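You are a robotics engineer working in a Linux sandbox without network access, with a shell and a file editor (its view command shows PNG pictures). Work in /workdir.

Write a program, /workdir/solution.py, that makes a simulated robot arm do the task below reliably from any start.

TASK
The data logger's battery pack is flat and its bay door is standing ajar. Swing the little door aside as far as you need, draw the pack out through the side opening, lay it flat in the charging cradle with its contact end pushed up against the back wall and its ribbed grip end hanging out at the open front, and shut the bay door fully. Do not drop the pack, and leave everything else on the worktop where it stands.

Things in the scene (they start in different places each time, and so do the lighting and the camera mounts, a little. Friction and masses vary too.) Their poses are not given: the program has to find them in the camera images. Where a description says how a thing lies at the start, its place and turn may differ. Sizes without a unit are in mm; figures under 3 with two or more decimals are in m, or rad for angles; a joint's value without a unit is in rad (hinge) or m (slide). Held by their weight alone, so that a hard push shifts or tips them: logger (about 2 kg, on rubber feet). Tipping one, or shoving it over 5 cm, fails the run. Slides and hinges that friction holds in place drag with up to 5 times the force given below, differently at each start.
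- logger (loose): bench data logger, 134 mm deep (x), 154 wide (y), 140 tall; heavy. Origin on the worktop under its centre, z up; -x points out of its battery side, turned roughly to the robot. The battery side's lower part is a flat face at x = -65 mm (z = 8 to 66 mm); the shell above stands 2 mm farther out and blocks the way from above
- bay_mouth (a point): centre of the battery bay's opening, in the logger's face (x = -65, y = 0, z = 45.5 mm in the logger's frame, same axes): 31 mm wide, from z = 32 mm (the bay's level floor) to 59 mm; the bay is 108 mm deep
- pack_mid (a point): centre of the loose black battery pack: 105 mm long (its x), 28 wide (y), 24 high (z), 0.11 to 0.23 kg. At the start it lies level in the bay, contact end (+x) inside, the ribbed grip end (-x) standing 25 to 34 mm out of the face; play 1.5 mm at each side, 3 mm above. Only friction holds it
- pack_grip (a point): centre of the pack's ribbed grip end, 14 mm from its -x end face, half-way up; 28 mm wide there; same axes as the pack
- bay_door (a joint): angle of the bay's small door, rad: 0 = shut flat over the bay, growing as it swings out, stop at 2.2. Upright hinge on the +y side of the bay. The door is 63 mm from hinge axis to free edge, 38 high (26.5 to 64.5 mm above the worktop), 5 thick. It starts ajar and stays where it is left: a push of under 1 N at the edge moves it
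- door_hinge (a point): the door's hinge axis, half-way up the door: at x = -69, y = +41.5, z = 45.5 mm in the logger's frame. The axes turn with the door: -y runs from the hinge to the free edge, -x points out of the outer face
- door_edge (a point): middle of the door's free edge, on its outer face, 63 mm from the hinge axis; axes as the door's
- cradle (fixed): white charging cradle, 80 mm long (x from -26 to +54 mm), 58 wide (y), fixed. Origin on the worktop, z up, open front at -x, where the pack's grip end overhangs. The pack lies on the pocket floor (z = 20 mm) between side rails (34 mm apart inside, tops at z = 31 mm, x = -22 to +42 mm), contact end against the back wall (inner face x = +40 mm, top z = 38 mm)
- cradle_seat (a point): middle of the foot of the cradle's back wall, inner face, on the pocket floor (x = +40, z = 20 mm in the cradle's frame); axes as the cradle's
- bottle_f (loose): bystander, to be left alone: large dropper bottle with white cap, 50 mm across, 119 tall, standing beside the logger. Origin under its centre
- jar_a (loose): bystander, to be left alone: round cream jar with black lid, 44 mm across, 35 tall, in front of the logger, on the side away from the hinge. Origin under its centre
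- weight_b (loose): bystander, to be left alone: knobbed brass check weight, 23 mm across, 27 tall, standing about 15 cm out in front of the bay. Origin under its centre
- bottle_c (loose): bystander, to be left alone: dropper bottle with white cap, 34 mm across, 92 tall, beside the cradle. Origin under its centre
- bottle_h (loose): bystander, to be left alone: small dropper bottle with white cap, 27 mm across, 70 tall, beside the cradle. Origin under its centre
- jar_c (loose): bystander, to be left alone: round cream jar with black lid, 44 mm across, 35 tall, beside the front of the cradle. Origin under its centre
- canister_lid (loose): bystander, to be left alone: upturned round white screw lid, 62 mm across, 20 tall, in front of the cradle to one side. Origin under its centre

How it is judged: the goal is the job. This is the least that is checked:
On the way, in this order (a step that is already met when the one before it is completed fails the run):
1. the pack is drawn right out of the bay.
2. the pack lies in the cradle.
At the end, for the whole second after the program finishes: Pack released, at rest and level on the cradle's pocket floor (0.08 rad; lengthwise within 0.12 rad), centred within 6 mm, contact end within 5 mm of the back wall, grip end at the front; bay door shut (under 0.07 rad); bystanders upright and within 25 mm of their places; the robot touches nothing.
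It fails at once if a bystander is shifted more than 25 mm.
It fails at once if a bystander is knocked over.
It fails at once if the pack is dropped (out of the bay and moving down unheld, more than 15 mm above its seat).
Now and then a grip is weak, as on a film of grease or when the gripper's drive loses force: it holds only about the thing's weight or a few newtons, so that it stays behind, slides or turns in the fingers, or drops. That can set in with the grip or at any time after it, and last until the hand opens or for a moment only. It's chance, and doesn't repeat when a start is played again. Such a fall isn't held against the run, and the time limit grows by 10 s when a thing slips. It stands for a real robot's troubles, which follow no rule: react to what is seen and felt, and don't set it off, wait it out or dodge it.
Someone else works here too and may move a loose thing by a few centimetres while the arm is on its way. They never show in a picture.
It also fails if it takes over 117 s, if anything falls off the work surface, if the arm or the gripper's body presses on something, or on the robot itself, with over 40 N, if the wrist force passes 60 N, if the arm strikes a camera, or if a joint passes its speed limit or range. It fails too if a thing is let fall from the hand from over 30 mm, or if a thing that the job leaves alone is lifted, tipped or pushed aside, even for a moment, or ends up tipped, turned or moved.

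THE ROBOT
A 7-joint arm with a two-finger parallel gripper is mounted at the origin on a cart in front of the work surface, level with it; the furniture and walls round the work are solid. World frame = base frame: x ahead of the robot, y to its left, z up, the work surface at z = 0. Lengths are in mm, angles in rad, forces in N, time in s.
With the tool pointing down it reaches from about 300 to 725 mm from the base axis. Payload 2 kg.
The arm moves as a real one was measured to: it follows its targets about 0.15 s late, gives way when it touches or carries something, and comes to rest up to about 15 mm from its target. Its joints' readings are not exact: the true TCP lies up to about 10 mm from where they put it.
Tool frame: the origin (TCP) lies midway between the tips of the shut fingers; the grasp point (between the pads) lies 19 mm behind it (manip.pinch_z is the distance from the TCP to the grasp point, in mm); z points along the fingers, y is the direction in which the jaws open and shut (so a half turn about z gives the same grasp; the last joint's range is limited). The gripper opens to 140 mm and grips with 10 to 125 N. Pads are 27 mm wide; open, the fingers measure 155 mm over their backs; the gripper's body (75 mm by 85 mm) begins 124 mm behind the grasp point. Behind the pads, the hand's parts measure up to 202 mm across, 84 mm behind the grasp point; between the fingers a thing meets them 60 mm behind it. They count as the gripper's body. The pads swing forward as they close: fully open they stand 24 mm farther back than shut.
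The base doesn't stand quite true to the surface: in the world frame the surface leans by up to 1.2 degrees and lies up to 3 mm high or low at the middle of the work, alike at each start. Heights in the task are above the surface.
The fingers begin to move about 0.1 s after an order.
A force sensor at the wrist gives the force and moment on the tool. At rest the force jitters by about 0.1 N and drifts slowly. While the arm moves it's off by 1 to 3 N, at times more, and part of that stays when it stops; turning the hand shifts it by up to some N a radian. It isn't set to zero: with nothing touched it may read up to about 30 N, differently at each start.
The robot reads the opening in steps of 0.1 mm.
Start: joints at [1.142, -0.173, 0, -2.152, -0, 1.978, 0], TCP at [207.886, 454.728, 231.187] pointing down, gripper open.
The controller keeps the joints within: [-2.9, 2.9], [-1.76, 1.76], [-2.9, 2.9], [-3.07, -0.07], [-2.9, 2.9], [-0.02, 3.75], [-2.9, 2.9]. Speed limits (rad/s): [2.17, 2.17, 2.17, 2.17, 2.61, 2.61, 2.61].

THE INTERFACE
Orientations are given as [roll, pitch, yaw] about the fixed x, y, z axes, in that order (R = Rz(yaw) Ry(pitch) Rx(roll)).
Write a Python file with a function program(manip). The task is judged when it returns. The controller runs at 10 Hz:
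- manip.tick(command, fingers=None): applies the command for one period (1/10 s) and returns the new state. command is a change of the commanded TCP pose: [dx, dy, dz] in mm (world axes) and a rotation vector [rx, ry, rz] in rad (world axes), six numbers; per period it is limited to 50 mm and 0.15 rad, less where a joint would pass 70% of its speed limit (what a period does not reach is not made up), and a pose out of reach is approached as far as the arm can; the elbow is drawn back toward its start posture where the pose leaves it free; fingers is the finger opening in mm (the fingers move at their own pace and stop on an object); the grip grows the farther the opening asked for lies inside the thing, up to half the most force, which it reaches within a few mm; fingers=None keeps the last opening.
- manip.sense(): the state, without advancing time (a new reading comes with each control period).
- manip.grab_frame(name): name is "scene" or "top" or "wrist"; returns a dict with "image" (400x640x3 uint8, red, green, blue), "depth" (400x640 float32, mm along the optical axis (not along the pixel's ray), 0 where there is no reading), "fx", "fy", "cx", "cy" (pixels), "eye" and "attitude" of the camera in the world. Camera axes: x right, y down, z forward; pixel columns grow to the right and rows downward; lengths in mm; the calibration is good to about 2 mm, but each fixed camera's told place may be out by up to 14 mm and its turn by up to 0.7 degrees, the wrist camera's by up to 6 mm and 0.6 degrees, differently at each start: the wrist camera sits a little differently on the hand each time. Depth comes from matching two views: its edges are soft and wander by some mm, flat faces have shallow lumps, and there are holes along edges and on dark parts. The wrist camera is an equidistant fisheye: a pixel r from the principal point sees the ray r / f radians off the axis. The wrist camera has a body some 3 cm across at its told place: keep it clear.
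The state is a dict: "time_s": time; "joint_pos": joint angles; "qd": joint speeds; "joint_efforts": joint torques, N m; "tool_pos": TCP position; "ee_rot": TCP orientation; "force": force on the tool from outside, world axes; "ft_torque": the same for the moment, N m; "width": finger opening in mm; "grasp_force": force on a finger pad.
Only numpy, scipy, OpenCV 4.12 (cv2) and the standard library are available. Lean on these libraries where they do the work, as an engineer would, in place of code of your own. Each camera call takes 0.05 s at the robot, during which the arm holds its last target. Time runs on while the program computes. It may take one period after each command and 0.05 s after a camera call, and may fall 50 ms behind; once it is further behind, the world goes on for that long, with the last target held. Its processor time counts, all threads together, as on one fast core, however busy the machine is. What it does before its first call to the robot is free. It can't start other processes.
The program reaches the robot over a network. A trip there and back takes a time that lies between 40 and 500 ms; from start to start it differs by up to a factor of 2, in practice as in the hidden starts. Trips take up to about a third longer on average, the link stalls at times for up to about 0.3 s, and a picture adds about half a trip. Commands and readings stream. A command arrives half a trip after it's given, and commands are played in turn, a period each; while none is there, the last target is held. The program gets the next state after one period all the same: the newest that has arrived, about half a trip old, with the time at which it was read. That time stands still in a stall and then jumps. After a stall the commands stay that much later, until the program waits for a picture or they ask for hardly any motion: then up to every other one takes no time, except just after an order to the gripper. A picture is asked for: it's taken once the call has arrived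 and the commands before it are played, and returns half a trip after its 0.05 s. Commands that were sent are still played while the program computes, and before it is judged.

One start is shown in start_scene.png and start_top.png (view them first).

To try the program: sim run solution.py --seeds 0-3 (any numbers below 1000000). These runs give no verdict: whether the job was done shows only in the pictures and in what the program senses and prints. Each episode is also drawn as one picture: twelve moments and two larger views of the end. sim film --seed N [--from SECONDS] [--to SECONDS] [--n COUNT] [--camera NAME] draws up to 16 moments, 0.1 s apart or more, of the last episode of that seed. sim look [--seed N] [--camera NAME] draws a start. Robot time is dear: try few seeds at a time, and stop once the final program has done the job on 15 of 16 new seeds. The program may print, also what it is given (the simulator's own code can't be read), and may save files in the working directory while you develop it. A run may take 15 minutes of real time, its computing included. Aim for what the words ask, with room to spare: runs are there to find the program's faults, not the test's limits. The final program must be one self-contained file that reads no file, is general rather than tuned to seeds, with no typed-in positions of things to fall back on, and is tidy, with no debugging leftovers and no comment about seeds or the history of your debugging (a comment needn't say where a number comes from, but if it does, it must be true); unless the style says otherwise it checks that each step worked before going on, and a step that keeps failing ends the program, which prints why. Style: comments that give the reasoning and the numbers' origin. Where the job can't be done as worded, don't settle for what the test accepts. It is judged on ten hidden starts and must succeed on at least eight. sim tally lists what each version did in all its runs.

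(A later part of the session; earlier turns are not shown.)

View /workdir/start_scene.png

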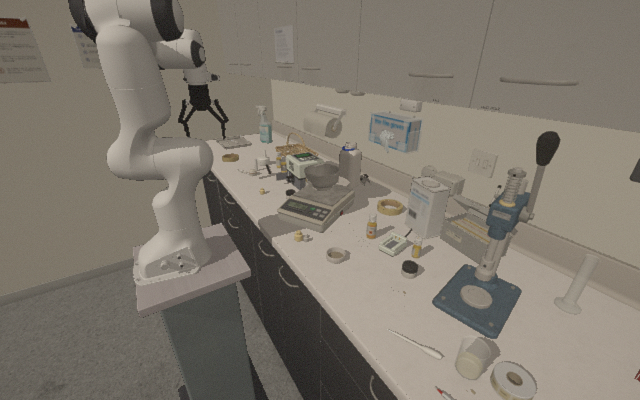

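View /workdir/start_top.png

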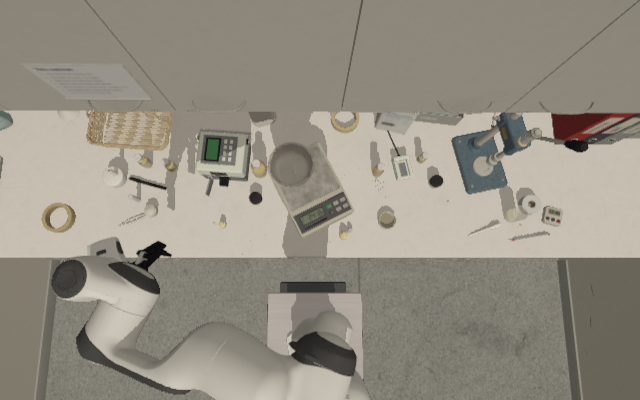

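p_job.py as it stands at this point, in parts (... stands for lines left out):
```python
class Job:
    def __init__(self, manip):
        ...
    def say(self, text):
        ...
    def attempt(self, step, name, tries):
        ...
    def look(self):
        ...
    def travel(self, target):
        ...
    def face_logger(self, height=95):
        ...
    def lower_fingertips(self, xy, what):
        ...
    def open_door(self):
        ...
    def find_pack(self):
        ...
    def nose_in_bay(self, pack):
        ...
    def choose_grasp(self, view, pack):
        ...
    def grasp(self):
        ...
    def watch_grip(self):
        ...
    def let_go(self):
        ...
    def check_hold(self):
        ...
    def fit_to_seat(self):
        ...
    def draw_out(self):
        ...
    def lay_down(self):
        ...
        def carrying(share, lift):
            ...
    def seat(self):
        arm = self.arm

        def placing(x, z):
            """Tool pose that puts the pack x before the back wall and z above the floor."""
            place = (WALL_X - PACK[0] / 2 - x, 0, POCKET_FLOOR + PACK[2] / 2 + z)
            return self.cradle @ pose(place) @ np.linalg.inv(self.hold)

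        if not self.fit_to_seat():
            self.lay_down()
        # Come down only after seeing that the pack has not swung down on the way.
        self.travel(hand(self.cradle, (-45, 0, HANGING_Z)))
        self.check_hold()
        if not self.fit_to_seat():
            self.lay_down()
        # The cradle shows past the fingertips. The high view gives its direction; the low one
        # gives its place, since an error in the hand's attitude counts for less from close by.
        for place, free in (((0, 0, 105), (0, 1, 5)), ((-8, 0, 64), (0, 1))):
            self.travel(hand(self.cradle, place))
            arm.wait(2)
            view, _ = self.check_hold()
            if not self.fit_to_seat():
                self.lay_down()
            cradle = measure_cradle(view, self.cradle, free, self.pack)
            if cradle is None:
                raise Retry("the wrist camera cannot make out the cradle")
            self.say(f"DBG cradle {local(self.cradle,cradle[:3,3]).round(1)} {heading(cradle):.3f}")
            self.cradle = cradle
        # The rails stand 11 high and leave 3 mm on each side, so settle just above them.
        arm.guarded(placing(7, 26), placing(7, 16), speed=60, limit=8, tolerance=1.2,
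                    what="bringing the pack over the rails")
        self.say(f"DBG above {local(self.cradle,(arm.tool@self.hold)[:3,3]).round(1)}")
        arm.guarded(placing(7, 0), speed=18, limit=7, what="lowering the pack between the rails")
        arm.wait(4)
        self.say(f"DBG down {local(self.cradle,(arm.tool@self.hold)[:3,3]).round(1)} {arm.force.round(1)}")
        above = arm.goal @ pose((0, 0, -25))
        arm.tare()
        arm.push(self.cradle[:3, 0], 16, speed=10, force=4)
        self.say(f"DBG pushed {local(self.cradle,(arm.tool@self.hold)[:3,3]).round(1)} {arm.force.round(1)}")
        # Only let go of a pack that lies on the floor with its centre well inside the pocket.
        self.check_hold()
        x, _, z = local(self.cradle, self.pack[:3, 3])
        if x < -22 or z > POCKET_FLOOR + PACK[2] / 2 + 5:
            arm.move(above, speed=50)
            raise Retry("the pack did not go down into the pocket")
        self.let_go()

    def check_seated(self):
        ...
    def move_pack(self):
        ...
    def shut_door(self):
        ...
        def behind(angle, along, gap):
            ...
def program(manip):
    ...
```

```bash
cd /workdir; python3 - <<'E'
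s=open('p_job.py').read()
a=s.index("        # Come down only after"); b=s.index("            self.travel(hand(self.cradle, place))")
s=s[:a]+'''        # The cradle shows past the fingertips. The high view gives its direction, and shows
        # whether the pack has swung down on the way. The low view gives the cradle's place,
        # since an error in the hand's attitude counts for less from close by.
        for place, free in (((-30, 0, HANGING_Z), (0, 1, 5)), ((-8, 0, 64), (0, 1))):
'''+s[b:]
open('p_job.py','w').write(s)
E
cat p_head.py p_arm.py p_job.py | grep -v DBG > solution.py; awk 'length>100{print FILENAME": "FNR": "length}' solution.py; cat -n solution.py | sed -n 1,420p
```

```bash
cd /workdir; sleep 1; cat -n solution.py | sed -n '420,$p'
```

```text
solution.py: 193: 101
solution.py: 284: 102
solution.py: 301: 101
solution.py: 839: 102
solution.py: 864: 101
solution.py: 889: 101
solution.py: 1030: 103
solution.py: 1063: 101
solution.py: 1077: 107
     1	"""Move the data logger's battery pack into its cradle and shut the bay door.
     2	
     3	The top camera finds logger and cradle roughly. Everything the hand touches is then measured
     4	with the wrist camera, by fitting the task's stated dimensions to its depth points, so that the
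     5	errors of the joint readings cancel. Lengths are in mm, angles in rad, forces in N. A pose is a
     6	4x4 matrix; object frames are those of the task description.
     7	"""
     8	from collections import deque
     9	
    10	import cv2
    11	import numpy as np
    12	from scipy import ndimage, optimize
    13	from scipy.spatial import cKDTree
    14	from scipy.spatial.transform import Rotation, Slerp
    15	
    16	# Dimensions from the task description.
    17	PACK = np.array([105.0, 28.0, 24.0])
    18	FACE_X, SHELL_X, LOGGER_WIDTH = -65.0, -67.0, 154.0
    19	BAY_FLOOR = 32.0
    20	HINGE = np.array([-69.0, 41.5])
    21	DOOR_LENGTH = 63.0
    22	WALL_X, POCKET_FLOOR = 40.0, 20.0
    23	PAD_HALF_WIDTH = 13.5
    24	
    25	# Solids as (low corner, high corner). The cradle's rails and wall are taken to end 1 to 2 mm
    26	# inside its outline, as they do in the wrist pictures.
    27	PACK_SOLID = [(-PACK / 2, PACK / 2)]
    28	CRADLE_SOLID = [((-26, -29, -20), (54, 29, 20)), ((40, -27, 0), (52, 27, 38)),
    29	                ((-22, 17, 0), (42, 28, 31)), ((-22, -28, 0), (42, -17, 31))]
    30	
    31	# The hand leans back by this much: enough to keep its body off the logger's shell and the
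    32	# wrist away from the wall cabinets. At 0.5 the arm folded up close to a singular posture.
    33	LEAN = 0.25
    34	JAWS_WIDE = 140.0
    35	JAWS_AROUND = 42.0   # 7 mm beside the pack on each side, and about as much to the door's hinge
    36	JAWS_GRIP = 15.0     # far enough inside the pack to ask for the full grip
    37	JAWS_LIGHT = 27.3    # about 10 N (14 N per mm inside): holds the pack but lets it be turned
    38	JAWS_EMPTY = 19.0    # the fingers flex and read 24 on the pack; below this they hold nothing
    39	TIP_BELOW = 10.0     # TCP below the pack's axis: the pads cover nearly its whole height
    40	PIVOT = (0, 0, -10)  # middle of the pads' contact, tool frame: a slipping pack turns about it
    41	DOOR_OPEN = 1.52     # from here on the door is about as far from the finger as its hinge is
    42	DOOR_SHUT = 0.035    # half of what the task allows
    43	DOOR_OUTSIDE = 3.8   # hinge axis to outer face, measured on the door pressed against its stop
    44	DOOR_PUSH_Z = 48.0   # fingertips 16 mm down the door, yet well above the jar and the weight
    45	FARTHEST_HIGH = 540.0   # farthest TCP x at travel height: keeps the wrist off the wall cabinets
    46	HANGING_Z = 155.0    # a pack hanging from the fingers then clears the cradle and the jars
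    47	LANE_X = 400.0       # where the hand crosses; much nearer the base, joint 4 reaches its limit
    48	
    49	
    50	class Failed(Exception):
    51	    """The job cannot be completed; the message says why."""
    52	
    53	
    54	class Retry(Exception):
    55	    """A step did not work and may be tried again."""
    56	
    57	
    58	class Slipped(Retry):
    59	    """The pack has left the fingers."""
    60	
    61	
    62	# ---------------------------------------------------------------- geometry
    63	
    64	def pose(xyz=(0, 0, 0), rpy=(0, 0, 0)):
    65	    T = np.eye(4)
    66	    T[:3, :3], T[:3, 3] = Rotation.from_euler("xyz", rpy).as_matrix(), xyz
    67	    return T
    68	
    69	
    70	def apply(T, points):
    71	    return np.asarray(points, float) @ T[:3, :3].T + T[:3, 3]
    72	
    73	
    74	def local(T, points):
    75	    return (np.asarray(points, float) - T[:3, 3]) @ T[:3, :3]
    76	
    77	
    78	def heading(T):
    79	    return np.arctan2(T[1, 0], T[0, 0])
    80	
    81	
    82	def ahead(T):
    83	    return np.array([np.cos(heading(T)), np.sin(heading(T)), 0])
    84	
    85	
    86	def droop(T):
    87	    """How far a frame's x axis points below the horizontal."""
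    88	    return np.arctan2(-T[2, 0], np.hypot(T[0, 0], T[1, 0]))
    89	
    90	
    91	def lean_of(hold):
    92	    """The lean at which the hand keeps a pack level, given the pack's pose in the tool frame."""
    93	    return np.arctan2(hold[2, 0], hold[0, 0])
    94	
    95	
    96	def twist(T):
    97	    """A tool's heading against the direction out from the base: about the last joint's turn."""
    98	    return (heading(T) - np.arctan2(T[1, 3], T[0, 3]) + np.pi) % (2 * np.pi) - np.pi
    99	
   100	
   101	def swivelled(T, angle):
   102	    """T turned about the vertical through its own origin."""
   103	    return pose(T[:3, 3], (0, 0, angle)) @ shifted(T, -T[:3, 3])
   104	
   105	
   106	def shifted(T, offset):
   107	    """T moved by a vector given in world axes."""
   108	    return pose(offset) @ T
   109	
   110	
   111	def hand(frame, xyz, lean=LEAN):
   112	    """Tool pose at xyz in a frame: jaws along its y, fingers down and leaning toward its +x."""
   113	    return frame @ pose(xyz, (np.pi, -lean, 0))
   114	
   115	
   116	def within(points, low, high):
   117	    return np.all((points > low) & (points < high), axis=-1)
   118	
   119	
   120	def thinned(points, count):
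   121	    return points[::max(1, len(points) // count)]
   122	
   123	
   124	def middle(values):
   125	    """Centre of a spread of values, ignoring a few strays at either end."""
   126	    return np.percentile(values, [2, 98]).mean()
   127	
   128	
   129	def surface_distance(points, solid):
   130	    """Signed distance from points to a union of boxes."""
   131	    distances = []
   132	    for low, high in solid:
   133	        out = np.maximum(np.subtract(low, points), points - high)
   134	        distances.append(np.linalg.norm(np.maximum(out, 0), axis=1) + np.minimum(out.max(1), 0))
   135	    return np.min(distances, axis=0)
   136	
   137	
   138	def fit_solid(points, solid, start, free, scales=(5.0, 1.2)):
   139	    """Fit a solid to points by moving it along the axes `free` (0-2 shifts, 3-5 turns).
   140	
   141	    The loss narrows from a wide catch to the depth noise (0.8 mm on the worktop).
   142	    Returns the pose and the share of points that lie on the solid.
   143	    """
   144	    points = local(start, thinned(points, 900))
   145	
   146	    def change(values):
   147	        full = np.zeros(6)
   148	        full[list(free)] = values
   149	        return pose(full[:3], full[3:] / 50)   # turns count as mm at a 50 mm lever
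   150	
   151	    def residual(values):
   152	        return surface_distance(local(change(values), points), solid)
   153	
   154	    values = np.zeros(len(free))
   155	    for scale in scales:
   156	        values = optimize.least_squares(residual, values, loss="cauchy", f_scale=scale,
   157	                                        ftol=1e-4, max_nfev=20).x
   158	    return start @ change(values), np.mean(abs(residual(values)) < 2.5)
   159	
   160	
   161	# ---------------------------------------------------------------- pictures
   162	
   163	def camera_points(frame, fisheye):
   164	    """The depth image as points in camera axes, NaN where there is no reading."""
   165	    rows, cols = frame["depth"].shape
   166	    x, y = np.meshgrid((np.arange(cols, dtype=np.float32) - frame["cx"]) / frame["fx"],
   167	                       (np.arange(rows, dtype=np.float32) - frame["cy"]) / frame["fy"])
   168	    if fisheye:
   169	        angle = np.hypot(x, y) + 1e-6
   170	        stretch = np.tan(angle) / angle
   171	        x, y = x * stretch, y * stretch
   172	    depth = np.where(frame["depth"] > 0, frame["depth"], np.nan)
   173	    return np.dstack([x * depth, y * depth, depth])
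   174	
   175	
   176	class View:
   177	    """World points of one picture, their colours, and the worktop as this picture shows it."""
   178	
   179	    def __init__(self, points, colours):
   180	        self.points, self.colours = points, colours
   181	        # Lean and camera errors together put the worktop up to about 35 mm from z = 0.
   182	        flat = thinned(points[abs(points[:, 2]) < 40], 3000)
   183	        if len(flat) < 300:
   184	            raise Failed("the worktop is not in the picture")
   185	        design = np.c_[flat[:, :2], np.ones(len(flat))]
   186	        keep = np.ones(len(flat), bool)
   187	        for band in (12, 6, 4, 3, 2):
   188	            self.plane = np.linalg.lstsq(design[keep], flat[keep, 2], rcond=None)[0]
   189	            keep = abs(design @ self.plane - flat[:, 2]) < band
   190	        self.heights = self.height(points)
   191	        # Brightness as a share of the worktop's, so that it does not depend on the lighting.
   192	        brightness = colours.max(1)
   193	        self.shade = brightness / np.percentile(thinned(brightness[abs(self.heights) < 3], 3000), 75)
   194	
   195	    def height(self, points):
   196	        return points[..., 2] - points[..., :2] @ self.plane[:2] - self.plane[2]
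   197	
   198	    def standing(self, xy, yaw):
   199	        """The pose of a frame that stands on the worktop at xy."""
   200	        a, b, c = self.plane
   201	        lean = pose((xy[0], xy[1], a * xy[0] + b * xy[1] + c), (b, -a, 0))
   202	        return lean @ pose(rpy=(0, 0, yaw))
   203	
   204	    def restood(self, T):
   205	        return self.standing(T[:2, 3], heading(T))
   206	
   207	    def count(self, frame, low, high):
   208	        """How many points lie in a box given in `frame`."""
   209	        return within(local(frame, self.points), low, high).sum()
   210	
   211	
   212	def top_view(manip):
   213	    frame = manip.grab_frame("top")
   214	    points = apply(pose(frame["eye"], frame["attitude"]), camera_points(frame, False))
   215	    # What the arm can reach, below the arm itself and the wall cabinets.
   216	    keep = within(points, (280, -750, -45), (800, 750, 210))
   217	    return View(points[keep], frame["image"][keep].astype(float)), keep
   218	
   219	
   220	def blobs(view, pixels, chosen, opening):
   221	    """Masks over the view's points, one for each connected patch of the chosen ones."""
   222	    image = np.zeros(pixels.shape, np.uint8)
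   223	    image[pixels] = chosen
   224	    image = cv2.medianBlur(image, 3)
   225	    image = cv2.morphologyEx(image, cv2.MORPH_OPEN, np.ones((opening, opening), np.uint8))
   226	    count, labels = cv2.connectedComponents(image)
   227	    labels = labels[pixels]
   228	    return [labels == i for i in range(1, count)]
   229	
   230	
   231	def outline(points):
   232	    """Centre, length, width and direction (within a quarter turn of +x) of a patch's outline."""
   233	    centre, (length, width), degrees = cv2.minAreaRect(points[:, :2].astype(np.float32))
   234	    if length < width:
   235	        length, width, degrees = width, length, degrees + 90
   236	    return np.array(centre), length, width, (np.radians(degrees) + np.pi / 2) % np.pi - np.pi / 2
   237	
   238	
   239	def spot_logger(view, pixels):
   240	    """The logger from above: the flat top, 140 high, that carries a green display."""
   241	    red, green, blue = view.colours.T
   242	    display = green > 1.25 * np.maximum(red, blue)
   243	    tops = blobs(view, pixels, abs(view.heights - 138) < 12, 7)
   244	    top = max(tops, key=lambda mask: display[mask].sum(), default=None)
   245	    if top is None or display[top].sum() < 20:
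   246	        raise Failed("the top camera shows no logger")
   247	    centre, _, _, yaw = outline(view.points[top])
   248	    # The battery side faces the robot, which settles the outline's quarter turns.
   249	    return view.standing(centre, (yaw + np.pi / 4) % (np.pi / 2) - np.pi / 4)
   250	
   251	
   252	def spot_cradle(view, pixels):
   253	    """The cradle from above: the pale patch nearest to 80 x 58, at the height of its rails."""
   254	    found = []
   255	    for mask in blobs(view, pixels, view.heights > 13, 3):
   256	        if mask.sum() < 100 or np.median(view.shade[mask]) < 0.5:
   257	            continue
   258	        centre, length, width, yaw = outline(view.points[mask])
   259	        misfit = (abs(length - 84) + abs(width - 61)   # soft depth edges add 3 to 4 mm
   260	                  + 2 * abs(np.percentile(view.heights[mask], 80) - 27))
   261	        found.append((misfit, *centre, yaw))
   262	    if not found or min(found)[0] > 42:
   263	        raise Failed("the top camera shows no cradle")
   264	    _, x, y, yaw = min(found)
   265	    return view.standing((x, y), yaw) @ pose((-14, 0, 0))   # the origin is 14 before the middle
   266	
   267	
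   268	class WristCamera:
   269	    """The wrist camera, with its mounting error measured on the fully open fingers."""
   270	
   271	    def __init__(self, manip):
   272	        self.manip = manip
   273	        state, frame = manip.sense(), manip.grab_frame("wrist")
   274	        tool = pose(state["tool_pos"], state["ee_rot"])
   275	        self.told = np.linalg.inv(tool) @ pose(frame["eye"], frame["attitude"])
   276	        points = apply(self.told, camera_points(frame, True)).reshape(-1, 3)
   277	        points = points[within(points, (-25, -110, -135), (20, 110, -40))]
   278	        # Three faces of each finger fix the three shifts. Their places in the tool frame were
   279	        # read off wrist pictures: the pad's inner face, the finger's side toward the camera
   280	        # (x = -10.5) and the underside of the knuckle (z = -103).
   281	        pads = [points[within(points, (-4, y - 12, -82), (10, y + 12, -52))] for y in (-70, 70)]
   282	        dy = np.mean([np.median(pad[:, 1]) for pad in pads])
   283	        points[:, 1] -= dy
   284	        sides = [points[within(points, (-20, y - 25, -125), (-2, y + 25, -60)), 0] for y in (-75, 75)]
   285	        left, right = [np.median(x[x < np.percentile(x, 25) + 2]) for x in sides]
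   286	        points[:, 0] -= (left + right) / 2 + 10.5
   287	        points[:, 1] = abs(points[:, 1])
   288	        dz = np.median(points[within(points, (-3, 78, -113), (8, 85, -93)), 2]) + 103
   289	        error = np.array([(left + right) / 2 + 10.5, dy, dz])
   290	        if not np.linalg.norm(error) < 12:   # 6 mm and 0.6 degrees are allowed for; catches NaN
   291	            raise Failed("the wrist camera does not show the fingers where they must be")
   292	        self.mount = pose(-error) @ self.told
   293	
   294	    def look(self):
   295	        """A view without the hand's own parts; `tool` is the TCP pose it was taken from."""
   296	        frame = self.manip.grab_frame("wrist")
   297	        tool = pose(frame["eye"], frame["attitude"]) @ np.linalg.inv(self.told)
   298	        window = np.s_[:, 90:570]   # 43 degrees to either side of the fingers
   299	        depth = np.where(frame["depth"] > 0, frame["depth"], 1e4).astype(np.float32)
   300	        # Depth is smeared across silhouettes; drop points 4 % behind a neighbouring pixel.
   301	        solid = (depth < np.minimum(1.04 * cv2.erode(depth, np.ones((3, 3), np.uint8)), 900))[window]
   302	        points = apply(self.mount, camera_points(frame, True)[window][solid])
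   303	        half = self.manip.sense()["width"] / 2
   304	        fingers = (points[:, 2] < 4) & (abs(points[:, 0]) < 24) & (abs(points[:, 1]) > half - 2.5)
   305	        keep = ~fingers & ~within(points, (-50, -130, -250), (50, 130, -60)) & (points[:, 2] < 400)
   306	        view = View(apply(tool, points[keep]), frame["image"][window][solid][keep].astype(float))
   307	        view.tool = tool
   308	        return view
   309	
   310	
   311	def measure_logger(view, guess):
   312	    """The logger's pose from its battery side, or None; the guess may be 60 mm and 0.4 out."""
   313	    frame = view.restood(guess)
   314	    points = local(frame, view.points)
   315	    points = points[within(points, (-135, -150, 14), (5, 150, 112))]
   316	    points[:, 0] += np.where(points[:, 2] > 68, FACE_X - SHELL_X, 0)   # shell into the face's plane
   317	    shell = thinned(points[points[:, 2] > 74], 1500)
   318	    if len(shell) < 200:
   319	        return None
   320	    # The upright plane with the most points, searched above the door and the pack.
   321	    votes = []
   322	    for yaw in np.arange(-0.4, 0.41, 0.02):
   323	        counts, edges = np.histogram(shell[:, :2] @ (np.cos(yaw), np.sin(yaw)), 100, (-165, 35))
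   324	        counts = counts[1:] + counts[:-1]
   325	        votes.append((counts.max(), yaw, edges[counts.argmax() + 1]))
   326	    _, yaw, x = max(votes)
   327	    turn = pose(rpy=(0, 0, yaw)) @ pose((x - FACE_X, 0, 0))
   328	    for band in (4, 2.5):
   329	        face = local(turn, points)
   330	        face = face[abs(face[:, 0] - FACE_X) < band]
   331	        slope, x = np.polyfit(face[:, 1], face[:, 0], 1)
   332	        turn = turn @ pose((x - FACE_X, 0, 0)) @ pose(rpy=(0, 0, -slope))
   333	    # Sideways, the logger is centred on the stretch of that plane that is filled with points.
   334	    across = face[face[:, 2] > 74, 1]
   335	    across = across[abs(across - np.median(across)) < 100]
   336	    low, high = np.percentile(across, [1, 99])
   337	    if abs(high - low - (LOGGER_WIDTH - 15)) > 18:   # the shell's rounded corners take about 15
   338	        return None
   339	    return frame @ turn @ pose((0, (low + high) / 2, 0))
   340	
   341	
   342	def door_point(angle, along, out=0.0):
   343	    """Logger-frame xy of a point `along` the door from its hinge, `out` toward its outer side."""
   344	    sin, cos = np.sin(angle), np.cos(angle)
   345	    return HINGE + along * np.array([-sin, -cos]) + out * np.array([-cos, sin])
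   346	
   347	
   348	def measure_door(view, logger):
   349	    """The door's angle: the direction from the hinge in which its top edge lies, or None."""
   350	    points = local(logger, view.points)
   351	    top = points[within(points, (-140, -30, 59), (FACE_X - 2.5, 100, 67))]   # above the pack
   352	    x, y = (top[:, :2] - HINGE).T
   353	    radius, bearing = np.hypot(x, y), np.arctan2(-x, -y) % (2 * np.pi)
   354	    bearing[bearing > 4] -= 2 * np.pi
   355	    outer = (radius > 28) & (radius < DOOR_LENGTH)
   356	    radius, bearing = radius[outer], bearing[outer]
   357	    angles = np.arange(-0.04, 2.3, 0.02)
   358	    on_door = abs(bearing - angles[:, None]) * radius < 4   # half its thickness, plus noise
   359	    best = on_door[on_door.sum(1).argmax()]
   360	    if best.sum() < 25:
   361	        return None
   362	    angle = np.median(bearing[best])
   363	    if angle < 0.15:
   364	        # Nearly shut, the top edge blurs into the logger's face; the outer face is sharper.
   365	        face = points[within(points, (-85, -17, 42), (FACE_X, 8, 56))]
   366	        if len(face) > 25:
   367	            angle = np.median((HINGE[0] - DOOR_OUTSIDE - face[:, 0]) / (HINGE[1] - face[:, 1]))
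   368	    return angle
   369	
   370	
   371	def measure_cradle(view, guess, free, pack):
   372	    """The cradle's pose, fitted to the points near the guess that are not the pack's, or None."""
   373	    frame = view.restood(guess)
   374	    # White in the hand's shadow is still 0.45 as bright as the worktop; the fingers are darker.
   375	    usable = (view.shade > 0.3) & (surface_distance(local(pack, view.points), PACK_SOLID) > 2.5)
   376	    for reach, scales in ((25, (8.0, 3.0)), (5, (1.2,))):
   377	        low, high = (-26 - reach, -29 - reach, 6), (54 + reach, 29 + reach, 41)
   378	        near = within(local(frame, view.points), low, high) & usable
   379	        if near.sum() < 300:
   380	            return None
   381	        frame, share = fit_solid(view.points[near], CRADLE_SOLID, frame, free, scales)
   382	    return frame if share > 0.6 else None
   383	
   384	
   385	def fit_pack(view, guess, logger, free=range(6)):
   386	    """Refine a pack pose on its top and its near end face, or None if they are not there."""
   387	    clear = ~within(local(logger, view.points), (SHELL_X - 3, -85, 0), (75, 85, 200))
   388	    for margin in (7, 3):
   389	        points = local(guess, view.points)
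   390	        top = within(points, (-52 - margin, -14 - margin, 4), (49, 14 + margin, 12 + margin))
   391	        end = within(points, (-54 - margin, -11, -7), (-47, 11, 12))
   392	        near = (top | end) & clear
   393	        if near.sum() < 80:
   394	            return None
   395	        guess, share = fit_solid(view.points[near], PACK_SOLID, guess, free, (margin / 3,))
   396	    return guess if share > 0.75 else None
   397	
   398	
   399	def pack_in_bay(view, logger):
   400	    """The pose of the pack if it reaches into the bay, however far it is drawn; else None."""
   401	    top = BAY_FLOOR + PACK[2]
   402	    points = local(logger, view.points)
   403	    if within(points, (-85, -10, top - 7), (-72, 10, top + 3)).sum() < 25:
   404	        return None
   405	    body = points[within(points, (FACE_X - PACK[0], -10, BAY_FLOOR), (-70, 10, top + 3))]
   406	    end = np.percentile(body[:, 0], 5)
   407	    guess = logger @ pose((end + PACK[0] / 2, 0, top - PACK[2] / 2))
   408	    # Once its centre is out of the bay the pack droops, so its pitch is fitted as well.
   409	    return fit_pack(view, guess, logger, (0, 1, 2, 4) if end < FACE_X - 50 else (0, 1, 2))
   410	
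   411	
   412	def pack_lying_about(view, logger):
   413	    """The pose of a pack that lies right way up on the worktop or on something; else None."""
   414	    cell = 2.5
   415	    near = np.linalg.norm(view.points[:, :2] - view.tool[:2, 3], axis=1) < 330
   416	    points, heights, shade = view.points[near], view.heights[near], view.shade[near]
   417	    cells = tuple(((points[:, :2] - points[:, :2].min(0)) / cell).astype(int).T)
   418	    relief = np.zeros(np.max(cells, axis=1) + 1, np.float32)
   419	    np.maximum.at(relief, cells, heights)
   420	    # Close the gaps between the points; what is hidden or beyond the edge counts as worktop.
```

```text
   420	    # Close the gaps between the points; what is hidden or beyond the edge counts as worktop.
   421	    relief = cv2.morphologyEx(relief, cv2.MORPH_CLOSE, np.ones((3, 3), np.uint8))
   422	    # A grey opening 42 mm wide wipes out the pack but leaves whatever it lies on.
   423	    disc = cv2.getStructuringElement(cv2.MORPH_ELLIPSE, (17, 17))
   424	    rise = heights - cv2.morphologyEx(relief, cv2.MORPH_OPEN, disc)[cells]
   425	    found = []
   426	    # The higher cut frees the pack from the cradle's rails, should it lie between them.
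   427	    for lowest, above_worktop in ((15, 0), (8, 39)):
   428	        raised = (rise > lowest) & (rise < 60) & (heights > above_worktop)
   429	        image = np.zeros(relief.shape, np.uint8)
   430	        image[cells[0][raised], cells[1][raised]] = 1
   431	        image = cv2.morphologyEx(image, cv2.MORPH_CLOSE, np.ones((3, 3), np.uint8))
   432	        image = cv2.morphologyEx(image, cv2.MORPH_OPEN, np.ones((6, 6), np.uint8))
   433	        count, labels = cv2.connectedComponents(image)
   434	        for label in range(1, count):
   435	            patch = raised & (labels[cells] == label)
   436	            if patch.sum() > 250 and np.mean(shade[patch] < 0.45) > 0.25:
   437	                centre, length, width, yaw = outline(points[patch])
   438	                found.append((abs(length - PACK[0]) / 2 + abs(width - PACK[1]), yaw, centre, patch))
   439	    for misfit, yaw, centre, patch in sorted(found, key=lambda entry: entry[0]):
   440	        frame = view.standing(centre, yaw)
   441	        top = local(frame, points[patch])
   442	        top = top[within(top, (-40, -9, 0), (40, 9, 200))]
   443	        if misfit > 16 or len(top) < 50:
   444	            continue
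   445	        slope, level = np.polyfit(top[:, 0], top[:, 2], 1)
   446	        guess = frame @ pose((0, 0, level - PACK[2] / 2), (0, -np.arctan(slope), 0))
   447	        pack = fit_pack(view, guess, logger)
   448	        pack = None if pack is None else oriented(view, pack)
   449	        if pack is not None:
   450	            return pack
   451	    return None
   452	
   453	
   454	def oriented(view, pack):
   455	    """The pack's pose with +x at the contact end, told by the white label on its top.
   456	
   457	    None if the label is not uppermost. In the wrist pictures it begins 35 mm from the grip end
   458	    and is 50 mm long.
   459	    """
   460	    points = local(pack, view.points)
   461	    top = within(points, (-52, -8, 8), (52, 8, 16))
   462	    # Even in shadow the label is over twice as bright as the black beyond it in full light.
   463	    ends = [top & (side * points[:, 0] > 38) for side in (-1, 1)]
   464	    black = max((np.median(view.shade[end]) for end in ends if end.any()), default=0.3)
   465	    label = top & (view.shade > 1.5 * black)
   466	    if label.sum() < 0.25 * top.sum():
   467	        return None
   468	    return pack if middle(points[label, 0]) > 0 else pack @ pose(rpy=(0, 0, np.pi))
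   469	
   470	
   471	def measure_hold(view, hold):
   472	    """The held pack's pose in the tool frame, or None.
   473	
   474	    Between flat pads it can only slide along x and z and turn about y, so those are searched.
   475	    """
   476	    points = local(view.tool, view.points)
   477	    points = points[(abs(points[:, 1]) < 10) & (view.heights > 5)
   478	                    & (np.linalg.norm(points - PIVOT, axis=1) < 105)]
   479	    if len(points) < 100:
   480	        return None
   481	    few = thinned(points, 150)
   482	    slides = np.array([(x, 0, z) for x in range(-15, 16, 3) for z in range(-12, 13, 3)])
   483	    trials = []
   484	    for turn in np.arange(-0.2, 2.4, 0.08) - lean_of(hold):   # from nose up to past hanging
   485	        turned = pose(PIVOT, (0, -turn, 0)) @ pose(np.negative(PIVOT)) @ hold
   486	        tried = (local(turned, few) - slides[:, None]).reshape(-1, 3)
   487	        costs = np.minimum(abs(surface_distance(tried, PACK_SOLID)), 4).reshape(len(slides), -1)
   488	        costs = costs.mean(1) + 0.005 * np.linalg.norm(slides, axis=1)   # ties go to no slide
   489	        trials.append((costs.min(), turned @ pose(slides[costs.argmin()])))
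   490	    best = min(trials, key=lambda trial: trial[0])[1]
   491	    hold, share = fit_solid(points, PACK_SOLID, best, (0, 2, 4), (1.2,))
   492	    return hold if share * len(points) > 100 else None
   493	
   494	
   495	# ---------------------------------------------------------------- motion
   496	
   497	# The arm's links as modified Denavit-Hartenberg rows (a, d, alpha), in m. These are a Franka
   498	# Panda's; they reproduce the reported TCP when it is put 244 mm beyond the flange.
   499	LINKS = [(0, 0.333, 0), (0, 0, -np.pi / 2), (0, 0.316, np.pi / 2), (0.0825, 0, np.pi / 2),
   500	         (-0.0825, 0.384, -np.pi / 2), (0, 0, np.pi / 2), (0.088, 0, np.pi / 2)]
   501	FLANGE, TCP = 0.107, 0.351
   502	# The controller acts like springs in the joints (N m/rad) and at the flange (N/m, N m/rad),
   503	# working against dry friction in each joint (N m). With these values that model matched
   504	# recorded moves to about 1 mm.
   505	JOINT_SPRINGS = np.array([40, 30, 50, 25, 35, 25, 10.0])
   506	FLANGE_SPRINGS = np.array([1000, 1000, 1000, 13, 13, 13.0])
   507	JOINT_FRICTION = np.array([1.3, 1.6, 1.1, 1.1, 0.9, 1.1, 0.35])
   508	
   509	
   510	def jacobians(joints):
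   511	    """The Jacobians of the flange and of the TCP, in m and rad."""
   512	    T, axes, origins = np.eye(4), [], []
   513	    for (a, d, alpha), angle in zip(LINKS, joints):
   514	        T = T @ pose((a, 0, 0), (alpha, 0, 0)) @ pose((0, 0, d), (0, 0, angle))
   515	        axes.append(T[:3, 2])
   516	        origins.append(T[:3, 3])
   517	    return [np.c_[np.cross(axes, apply(T, (0, 0, reach)) - origins), axes].T
   518	            for reach in (FLANGE, TCP)]
   519	
   520	
   521	def difference(A, B):
   522	    """The shift and rotation vector, in world axes, that take pose B to pose A."""
   523	    return np.r_[A[:3, 3] - B[:3, 3], Rotation.from_matrix(A[:3, :3] @ B[:3, :3].T).as_rotvec()]
   524	
   525	
   526	def displaced(T, change):
   527	    moved = shifted(T, change[:3])
   528	    moved[:3, :3] = Rotation.from_rotvec(change[3:]).as_matrix() @ T[:3, :3]
   529	    return moved
   530	
   531	
   532	class Arm:
   533	    """Streams poses to the controller so that the TCP really follows them.
   534	
   535	    Left alone, a joint sticks for about 0.04 rad whenever it reverses, which throws the TCP up
   536	    to 15 mm off a straight line. So each target leads the goal by as much as the springs need
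   537	    to overcome friction in the direction each joint is to turn, and a slow trim takes up the rest.
   538	    """
   539	
   540	    LAG = 7      # periods from a command to the reading that shows it: a round trip plus the arm
   541	    GAIN = 0.08  # share of the pose error trimmed each period; slow enough for that lag
   542	    LEAD = 0.85  # share of the friction made up for; too much would make the joints hunt
   543	    FLIP = 0.001  # turn of a joint's goal over which its lead builds up
   544	    METRES = np.array([1e-3, 1e-3, 1e-3, 1, 1, 1])
   545	
   546	    def __init__(self, manip):
   547	        self.manip, self.state = manip, manip.sense()
   548	        self.goal = self.aim = self.sent = self.tool
   549	        self.trim = np.zeros(6)
   550	        self.sliding = np.zeros(7)   # the way each joint last turned, from -1 to 1
   551	        self.trail = deque([self.goal] * self.LAG, self.LAG)
   552	        self.forces = deque([self.state["force"]] * 3, 3)
   553	        self.zero = self.state["force"]
   554	        self.jaws = JAWS_WIDE
   555	        self.watch = None   # called after each period; may raise
   556	
   557	    @property
   558	    def tool(self):
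   559	        return pose(self.state["tool_pos"], self.state["ee_rot"])
   560	
   561	    @property
   562	    def force(self):
   563	        """Force since the last tare; the median of three readings rejects jolts."""
   564	        return np.median(self.forces, axis=0) - self.zero
   565	
   566	    def tare(self):
   567	        self.zero = np.mean(self.forces, axis=0)
   568	
   569	    def path_error(self):
   570	        """The error to the nearest point of the recent path, so that lag does not count as one."""
   571	        tool = self.tool
   572	        errors = ndimage.zoom([difference(T, tool) for T in self.trail], (8, 1), order=1,
   573	                              mode="nearest")
   574	        return errors[np.linalg.norm(errors * (1, 1, 1, 100, 100, 100), axis=1).argmin()]
   575	
   576	    def step(self, goal, trim=False):
   577	        """One period toward `goal`. Trim only in free air: in contact it would wind up."""
   578	        self.goal = goal
   579	        self.trail.append(goal)
   580	        if trim:
   581	            limit = np.repeat([8, 0.02], 3)
   582	            self.trim += self.GAIN * np.clip(self.path_error(), -limit, limit)
   583	        aim = displaced(goal, self.trim)
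   584	        flange, tcp = jacobians(self.state["joint_pos"])
   585	        inverse = np.linalg.pinv(tcp, rcond=0.01)
   586	        # The joints turn with the aim, and with the controller's own drawing back of the elbow.
   587	        drift = (np.eye(7) - inverse @ tcp) @ self.state["qd"] * 0.1
   588	        turning = inverse @ (difference(aim, self.aim) * self.METRES) + drift
   589	        self.sliding = np.clip(self.sliding + turning / self.FLIP, -1, 1)
   590	        springs = np.diag(JOINT_SPRINGS) + flange.T @ (FLANGE_SPRINGS[:, None] * flange)
   591	        lead = tcp @ np.linalg.solve(springs, self.LEAD * JOINT_FRICTION * self.sliding)
   592	        target = displaced(aim, lead / self.METRES)
   593	        # The controller drops what it cannot do in a period, so ask for well under its limits.
   594	        command = difference(target, self.sent)
   595	        command /= max(1, np.linalg.norm(command[:3]) / 32, np.linalg.norm(command[3:]) / 0.11)
   596	        self.state = self.manip.tick(command, self.jaws)
   597	        self.aim, self.sent = aim, displaced(self.sent, command)
   598	        self.forces.append(self.state["force"])
   599	        if self.watch:
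   600	            self.watch()
   601	
   602	    def wait(self, periods, trim=False):
   603	        for _ in range(periods):
   604	            self.step(self.goal, trim)
   605	
   606	    def move(self, *waypoints, speed=200.0, trim=False, until=None):
   607	        """Follow waypoints with rounded corners. Returns False if `until()` cut it short."""
   608	        poses = [self.goal, *waypoints]
   609	        places = np.array([T[:3, 3] for T in poses])
   610	        turns = Rotation.from_matrix([T[:3, :3] for T in poses])
   611	        # 0.8 rad/s keeps the wrist joints under half of their speed limit.
   612	        spans = np.maximum(np.linalg.norm(np.diff(places, axis=0), axis=1) / speed,
   613	                           (turns[1:] * turns[:-1].inv()).magnitude() / 0.8)
   614	        knots = np.r_[0, np.cumsum(spans + 1e-3)]
   615	        ramp = 2 if speed > 100 else 1   # periods on either side over which the path is smoothed
   616	        times = np.linspace(0, knots[-1], int(np.ceil(knots[-1] / 0.1)) + 1)
   617	        times = np.pad(times, ramp, mode="edge")[1:]
   618	        path = np.c_[[np.interp(times, knots, axis) for axis in places.T] + [times]].T
   619	        path = ndimage.uniform_filter1d(path, 2 * ramp + 1, axis=0, mode="nearest")
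   620	        attitudes = Slerp(knots, turns)(np.clip(path[:, 3], 0, knots[-1])).as_matrix()
   621	        for place, attitude in zip(path[:, :3], attitudes):
   622	            goal = np.eye(4)
   623	            goal[:3, :3], goal[:3, 3] = attitude, place
   624	            self.step(goal, trim)
   625	            if until and until():
   626	                return False
   627	        return True
   628	
   629	    def settle(self, tolerance=1.5, until=None, patience=25):
   630	        """Hold the goal until the arm has come to it. Returns False if it does not."""
   631	        close = 0
   632	        for _ in range(patience):
   633	            there = np.linalg.norm(difference(self.goal, self.tool)[:3]) < tolerance
   634	            self.step(self.goal, not there)
   635	            close = close + 1 if there else 0
   636	            if until and until():
   637	                return False
   638	            if close >= 3:
   639	                return True
   640	        return False
   641	
   642	    def stop(self):
   643	        """Give up the rest of a move: stay where the arm is, which also relieves a contact."""
   644	        self.goal = shifted(self.goal, difference(self.tool, self.goal)[:3])
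   645	        self.wait(1)
   646	
   647	    def guarded(self, *waypoints, speed, limit, what, trim=True, tolerance=None):
   648	        """Move, and settle if given a tolerance. On meeting more than `limit` N, back away."""
   649	        passed, old_trim = [self.goal], self.trim.copy()
   650	
   651	        def blocked():
   652	            passed.append(self.goal)
   653	            return np.linalg.norm(self.force) > limit
   654	
   655	        self.tare()
   656	        if self.move(*waypoints, speed=speed, trim=trim, until=blocked) and tolerance:
   657	            self.settle(tolerance, blocked)
   658	        if blocked():
   659	            self.trim = old_trim
   660	            self.stop()
   661	            # Go back the way it came, which is known to be free, by up to 40 mm.
   662	            distances = [np.linalg.norm(difference(T, self.goal)[:3]) for T in passed]
   663	            back = int(np.argmin(distances))
   664	            while back > 0 and distances[back] < 40:
   665	                back -= 1
   666	            self.move(passed[back], speed=80)
   667	            raise Retry(f"the hand met something while {what}")
   668	        if tolerance and np.linalg.norm(difference(self.goal, self.tool)[:3]) > 2 * tolerance:
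   669	            raise Retry(f"the arm did not come to its place while {what}")
   670	
   671	    def push(self, direction, reach, speed, force):
   672	        """Creep along a direction until it resists with `force`, and stay pressing."""
   673	        def resisted():
   674	            return self.force @ direction < -force
   675	
   676	        self.move(shifted(self.goal, direction * reach), speed=speed, until=resisted)
   677	        for _ in range(self.LAG):
   678	            if resisted():
   679	                break
   680	            self.wait(1)
   681	
   682	    def set_jaws(self, opening):
   683	        """Order an opening and wait until the fingers reach it or stop on something."""
   684	        self.jaws = opening
   685	        widths = deque(maxlen=3)
   686	        for period in range(25):
   687	            self.wait(1)
   688	            widths.append(self.state["width"])
< truncated lines 270-412 >
...  831	        in_bay = self.nose_in_bay(pack) > 0
   832	        # The pads' front corner stays 4 mm off the logger's face; at 18 from the grip end it
   833	        # will be 8 mm off the cradle's front.
   834	        room = PACK[0] - max(self.nose_in_bay(pack), 0) - PAD_HALF_WIDTH - 4
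   835	        for along in (min(18, room), 35, 52, 70, 87):
   836	            x = along - PACK[0] / 2
   837	            # Over the worktop or whatever else the pack lies on, the tips stay 4 mm up.
   838	            z = -TIP_BELOW if in_bay and view.height(apply(pack, (x, 0, 0))) > 22 else -4.5
   839	            sides = [view.count(pack, (x - 17, y - 7, z - 2), (x + 15, y + 7, 80)) for y in (-27, 27)]
   840	            if in_bay or max(sides) < 25:
   841	                # Where the last joint cannot turn far enough, the pads swing the pack the rest.
   842	                grasp = hand(pose(), (x, 0, z), lean)
   843	                needed = twist(pack @ grasp)
   844	                return swivelled(grasp, np.clip(needed, -2.8, 2.8) - needed)
   845	        raise Failed("there is no room for the fingers beside the pack")
   846	
   847	    def grasp(self):
   848	        arm = self.arm
   849	        self.pack, view = self.find_pack()
   850	        grasp = self.choose_grasp(view, self.pack)
   851	        in_bay = self.nose_in_bay(self.pack) > 0
   852	        # Wait with the tips just above the pack, backed off along the fingers, and look again:
   853	        # this is the most exact view, and it shows whether someone has moved anything meanwhile.
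   854	        arm.jaws = JAWS_AROUND
   855	        self.travel(shifted(self.pack @ grasp, self.pack[:3, :3] @ (-16, 0, 38)))
   856	        arm.settle(2.5)
   857	        view = self.look()
   858	        pack = (pack_in_bay(view, self.logger) if in_bay else
   859	                fit_pack(view, self.pack, self.logger, (0, 1, 2, 5)))
   860	        if pack is None or np.linalg.norm(pack[:3, 3] - self.pack[:3, 3]) > 6:
   861	            arm.move(shifted(arm.goal, (0, 0, 25)), speed=100)
   862	            raise Retry("the pack is no longer where it was seen")
   863	        self.pack = pack
   864	        arm.guarded(pack @ pose((-12, 0, 28)) @ grasp, pack @ pose((-5, 0, 4)) @ grasp, pack @ grasp,
   865	                    speed=35, limit=5, tolerance=1.5, what="reaching round the pack")
   866	        hold = np.linalg.inv(arm.tool) @ pack
   867	        arm.set_jaws(JAWS_GRIP)
   868	        # The pads centre the pack and square it up. A sound grip reads 62 N.
   869	        square = np.linalg.inv(swivelled(grasp, -heading(grasp)))
   870	        self.hold = shifted(square, (hold - np.linalg.inv(grasp))[:3, 3] * (1, 0, 1))
   871	        arm.stop()
   872	        if arm.state["width"] < JAWS_EMPTY or arm.state["grasp_force"] < 35:
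   873	            self.let_go()
   874	            raise Retry("the fingers have no firm grip on the pack")
   875	        arm.watch = self.watch_grip
   876	
   877	    def watch_grip(self):
   878	        if self.arm.state["width"] < JAWS_EMPTY:
   879	            self.pack = self.arm.tool @ self.hold
   880	            raise Slipped("the pack slipped out of the fingers")
   881	
   882	    def let_go(self):
   883	        """Open the fingers and draw them up and back, clear of the pack."""
   884	        arm = self.arm
   885	        arm.watch, self.hold = None, None
   886	        arm.set_jaws(JAWS_AROUND)
   887	        arm.stop()
   888	        back = -ahead(arm.goal)
   889	        arm.move(shifted(arm.goal, back * 4 + (0, 0, 15)), shifted(arm.goal, back * 14 + (0, 0, 55)),
   890	                 speed=70)
   891	
   892	    def check_hold(self):
   893	        """See how the pack sits in the fingers. Returns the view and the turn since last time."""
   894	        view = self.look()
   895	        hold = measure_hold(view, self.hold)
   896	        if hold is None:
   897	            self.arm.set_jaws(JAWS_GRIP)   # if it has fallen out, the fingers will now show it
   898	            raise Retry("the fingers hold something, but the camera does not show the pack there")
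   899	        change = np.linalg.inv(self.hold) @ hold
   900	        self.hold, self.pack = hold, view.tool @ hold
   901	        return view, abs(droop(change))
   902	
   903	    def fit_to_seat(self):
   904	        """Whether the hold lets the pack be laid in the cradle: by its grip end, hand leaning."""
   905	        tips = local(self.hold, (0, 0, 0))
   906	        return within(tips, (-56, -5, -20), (-30, 5, 4)) and abs(lean_of(self.hold) - LEAN) < 0.13
   907	
   908	    def draw_out(self):
   909	        """Pull the pack straight back until its contact end is 12 mm clear of the logger."""
   910	        arm = self.arm
   911	        for _ in range(4):
   912	            inside = self.nose_in_bay(self.pack)
   913	            if inside < -7:
   914	                return
   915	            # Stop once with 40 mm still inside, where the bay would hold a pack that slides.
   916	            left = 40 if inside > 55 else -12
   917	            before = local(self.hold, PIVOT)
   918	            # A slight lift takes the pack off the bay's floor; there is 3 mm of play above it.
   919	            arm.guarded(shifted(arm.goal, self.logger[:3, :3] @ (left - inside, 0, 0.8)), speed=45,
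   920	                        limit=9, trim=False, what="drawing the pack")
   921	            arm.wait(2)
   922	            self.check_hold()
   923	            if left > 0 and np.linalg.norm(local(self.hold, PIVOT) - before) > 4:
   924	                self.let_go()
   925	                raise Retry("the pack slides in the fingers")
   926	        raise Retry("the pack does not come out of the bay")
   927	
   928	    def lay_down(self):
   929	        """Put a badly held pack flat on the worktop, so that it can be gripped afresh."""
   930	        arm = self.arm
   931	        foot = (PACK[0] / 2, 0, -PACK[2] / 2)   # the contact end's lower edge, which lands first
   932	        view, _ = self.check_hold()
   933	        swinging = False
   934	        landed = view.height(apply(self.pack, foot)) < 6
   935	        if landed:
   936	            site = view.standing(apply(self.pack, foot)[:2], heading(view.tool))
   937	            lean = lean_of(self.hold) - droop(self.pack)
   938	        else:
   939	            # Take the emptiest strip in front of the cradle.
   940	            offsets = [pose((x, y, 0)) for x in (-62, -80) for y in (0, -15, 15, -30, 30)]
   941	            offset = min(offsets, key=lambda T: self.survey.count(
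   942	                self.surveyed_cradle @ T, (-125, -42, 9), (20, 42, 200)) // 8)
   943	            site = self.cradle @ offset
   944	            # A pack that hangs upright would jam, so the hand leans more to start it turning.
   945	            # If the pack does not follow, it swings freely and needs no such help.
   946	            lean = min(lean_of(self.hold), LEAN) + (0.35 if lean_of(self.hold) > 1.2 else 0)
   947	            self.travel(shifted(arm.goal, (0, 0, max(0, HANGING_Z - arm.goal[2, 3]))))
   948	            self.travel(hand(site, (-45, 0, HANGING_Z), lean))
   949	            view, turn = self.check_hold()
   950	            site, swinging = view.restood(site), turn > 0.2
   951	        held = local(self.hold, PIVOT) - foot
   952	        slope = lean_of(self.hold) - lean
   953	
   954	        def carrying(share, lift):
   955	            """The pack turns about its foot while the pads take their spot on it along an arc."""
   956	            place = apply(pose(rpy=(0, share * slope, 0)), held) + (0, 0, lift)
   957	            place[2] = max(place[2], 17)   # keeps the fingertips 4 mm above the worktop
   958	            leaning = share * lean + (1 - share) * min(lean, LEAN)
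   959	            return hand(site, place, leaning) @ pose(np.negative(PIVOT))
   960	
   961	        if not landed:
   962	            arm.guarded(carrying(1, 20), speed=70, limit=8, what="lowering the pack")
   963	            arm.guarded(carrying(1, 0), speed=25, limit=12, what="lowering the pack")
   964	            arm.wait(3)
   965	        if not swinging:
   966	            arm.set_jaws(JAWS_LIGHT)
   967	        # Pressing by a few mm, which is a few N, keeps the foot from skidding.
   968	        press = 2 if swinging else 6
   969	        arm.guarded(*[carrying(share, -1 - press * share) for share in np.linspace(1, 0, 8)],
   970	                    speed=45, limit=22, trim=False, what="laying the pack flat")
   971	        self.check_hold()
   972	        if abs(droop(self.pack)) > 0.3:   # its centre would still fall by over 15 mm
   973	            arm.set_jaws(JAWS_GRIP)
   974	            raise Retry("the pack did not come to lie flat")
   975	        self.let_go()
   976	        raise Retry("the pack sat badly in the fingers and was put down for a new grip")
   977	
   978	    def seat(self):
   979	        arm = self.arm
   980	
   981	        def placing(x, z):
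   982	            """Tool pose that puts the pack x before the back wall and z above the floor."""
   983	            place = (WALL_X - PACK[0] / 2 - x, 0, POCKET_FLOOR + PACK[2] / 2 + z)
   984	            return self.cradle @ pose(place) @ np.linalg.inv(self.hold)
   985	
   986	        if not self.fit_to_seat():
   987	            self.lay_down()
   988	        # The cradle shows past the fingertips. The high view gives its direction, and shows
   989	        # whether the pack has swung down on the way. The low view gives the cradle's place,
   990	        # since an error in the hand's attitude counts for less from close by.
   991	        for place, free in (((-30, 0, HANGING_Z), (0, 1, 5)), ((-8, 0, 64), (0, 1))):
   992	            self.travel(hand(self.cradle, place))
   993	            arm.wait(2)
   994	            view, _ = self.check_hold()
   995	            if not self.fit_to_seat():
   996	                self.lay_down()
   997	            cradle = measure_cradle(view, self.cradle, free, self.pack)
   998	            if cradle is None:
   999	                raise Retry("the wrist camera cannot make out the cradle")
  1000	            self.cradle = cradle
  1001	        # The rails stand 11 high and leave 3 mm on each side, so settle just above them.
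  1002	        arm.guarded(placing(7, 26), placing(7, 16), speed=60, limit=8, tolerance=1.2,
  1003	                    what="bringing the pack over the rails")
  1004	        arm.guarded(placing(7, 0), speed=18, limit=7, what="lowering the pack between the rails")
  1005	        arm.wait(4)
  1006	        above = arm.goal @ pose((0, 0, -25))
  1007	        arm.tare()
  1008	        arm.push(self.cradle[:3, 0], 16, speed=10, force=4)
  1009	        # Only let go of a pack that lies on the floor with its centre well inside the pocket.
  1010	        self.check_hold()
  1011	        x, _, z = local(self.cradle, self.pack[:3, 3])
  1012	        if x < -22 or z > POCKET_FLOOR + PACK[2] / 2 + 5:
  1013	            arm.move(above, speed=50)
  1014	            raise Retry("the pack did not go down into the pocket")
  1015	        self.let_go()
  1016	
  1017	    def check_seated(self):
  1018	        """Measure pack and cradle in one picture, to about half of the task's tolerances."""
  1019	        self.arm.jaws = 90.0
  1020	        self.travel(hand(self.cradle, (-70, 0, 100)))
  1021	        view = self.look()
  1022	        pack = fit_pack(view, self.pack, self.logger)
  1023	        if pack is None:
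  1024	            raise Retry("the pack does not lie where it was let go")
  1025	        self.pack = pack
  1026	        cradle = measure_cradle(view, self.cradle, (0, 1), pack)
  1027	        seen = np.linalg.inv(self.cradle if cradle is None else cradle) @ pack
  1028	        x, y, z = seen[:3, 3]
  1029	        gap, tilt = WALL_X - PACK[0] / 2 - x, np.arccos(seen[2, 2])
  1030	        found = (f"{gap:.1f} mm from the back wall, {y:.1f} off centre, {z - 32:.1f} above the floor, "
  1031	                 f"tilted {tilt:.3f} and turned {heading(seen):.3f} rad")
  1032	        if gap > 3 or abs(y) > 4.5 or abs(z - 32) > 3 or tilt > 0.06 or abs(heading(seen)) > 0.09:
  1033	            raise Retry(f"the pack lies {found}")
  1034	        self.say(f"pack seated: {found}")
  1035	
  1036	    def move_pack(self):
  1037	        try:
  1038	            if self.hold is None:
  1039	                self.grasp()
  1040	            self.draw_out()
  1041	            self.seat()
  1042	        except Slipped:
  1043	            self.arm.watch = None
  1044	            self.arm.stop()
  1045	            self.let_go()
  1046	            raise
  1047	        self.check_seated()
  1048	
  1049	    def shut_door(self):
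  1050	        arm = self.arm
  1051	        view = self.face_logger(120)
  1052	        if self.door < DOOR_SHUT:
  1053	            return
  1054	
  1055	        def behind(angle, along, gap):
  1056	            """Where the shut fingers, 27 by 14 at the tips, stand `gap` off the door's outside."""
  1057	            reach = PAD_HALF_WIDTH * abs(np.cos(angle)) + 7 * abs(np.sin(angle))
  1058	            return door_point(angle, along, DOOR_OUTSIDE + reach + gap)
  1059	
  1060	        # Push as far out on the door as there is room for: that needs the least force.
  1061	        for along in (50, 42, 34):
  1062	            x, y = behind(self.door, along, 8)
  1063	            if view.count(self.logger, (x - 16, y - 4, DOOR_PUSH_Z - 8), (x + 10, y + 16, 130)) < 15:
  1064	                break
  1065	        self.lower_fingertips((x, y), "reaching in behind the door")
  1066	        if self.door > 0.2:
  1067	            angles = np.linspace(self.door, 0.14, 10)
  1068	            arm.guarded(*[hand(self.logger, (*behind(angle, radius, 0), DOOR_PUSH_Z))
  1069	                          for angle, radius in zip(angles, np.linspace(along, 52, 10))],
  1070	                        speed=50, limit=11, trim=False, what="swinging the door")
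  1071	            arm.wait(3)
  1072	        # Creep on until the force rises above the door's drag. About 9 N would slide the logger.
  1073	        forward = self.logger[:3, 0]
  1074	        drag = max(0, -arm.force @ forward)
  1075	        arm.push(forward, 22, speed=9, force=drag + 2.5)
  1076	        arm.stop()
  1077	        arm.move(shifted(arm.goal, -15 * forward), shifted(arm.goal, -35 * forward + (0, 0, 35)), speed=90)
  1078	        self.face_logger()
  1079	        if self.door >= DOOR_SHUT:
  1080	            raise Retry(f"the door still stands at {self.door:.2f} rad")
  1081	        self.say(f"door shut: {self.door:.3f} rad")
  1082	
  1083	
  1084	def program(manip):
  1085	    try:
  1086	        job = Job(manip)
  1087	        job.attempt(job.move_pack, "moving the pack", 6)
  1088	        job.attempt(job.shut_door, "shutting the door", 3)
  1089	        job.say("done")
  1090	    except Failed as reason:
  1091	        print(f"stopped: {reason}")
```

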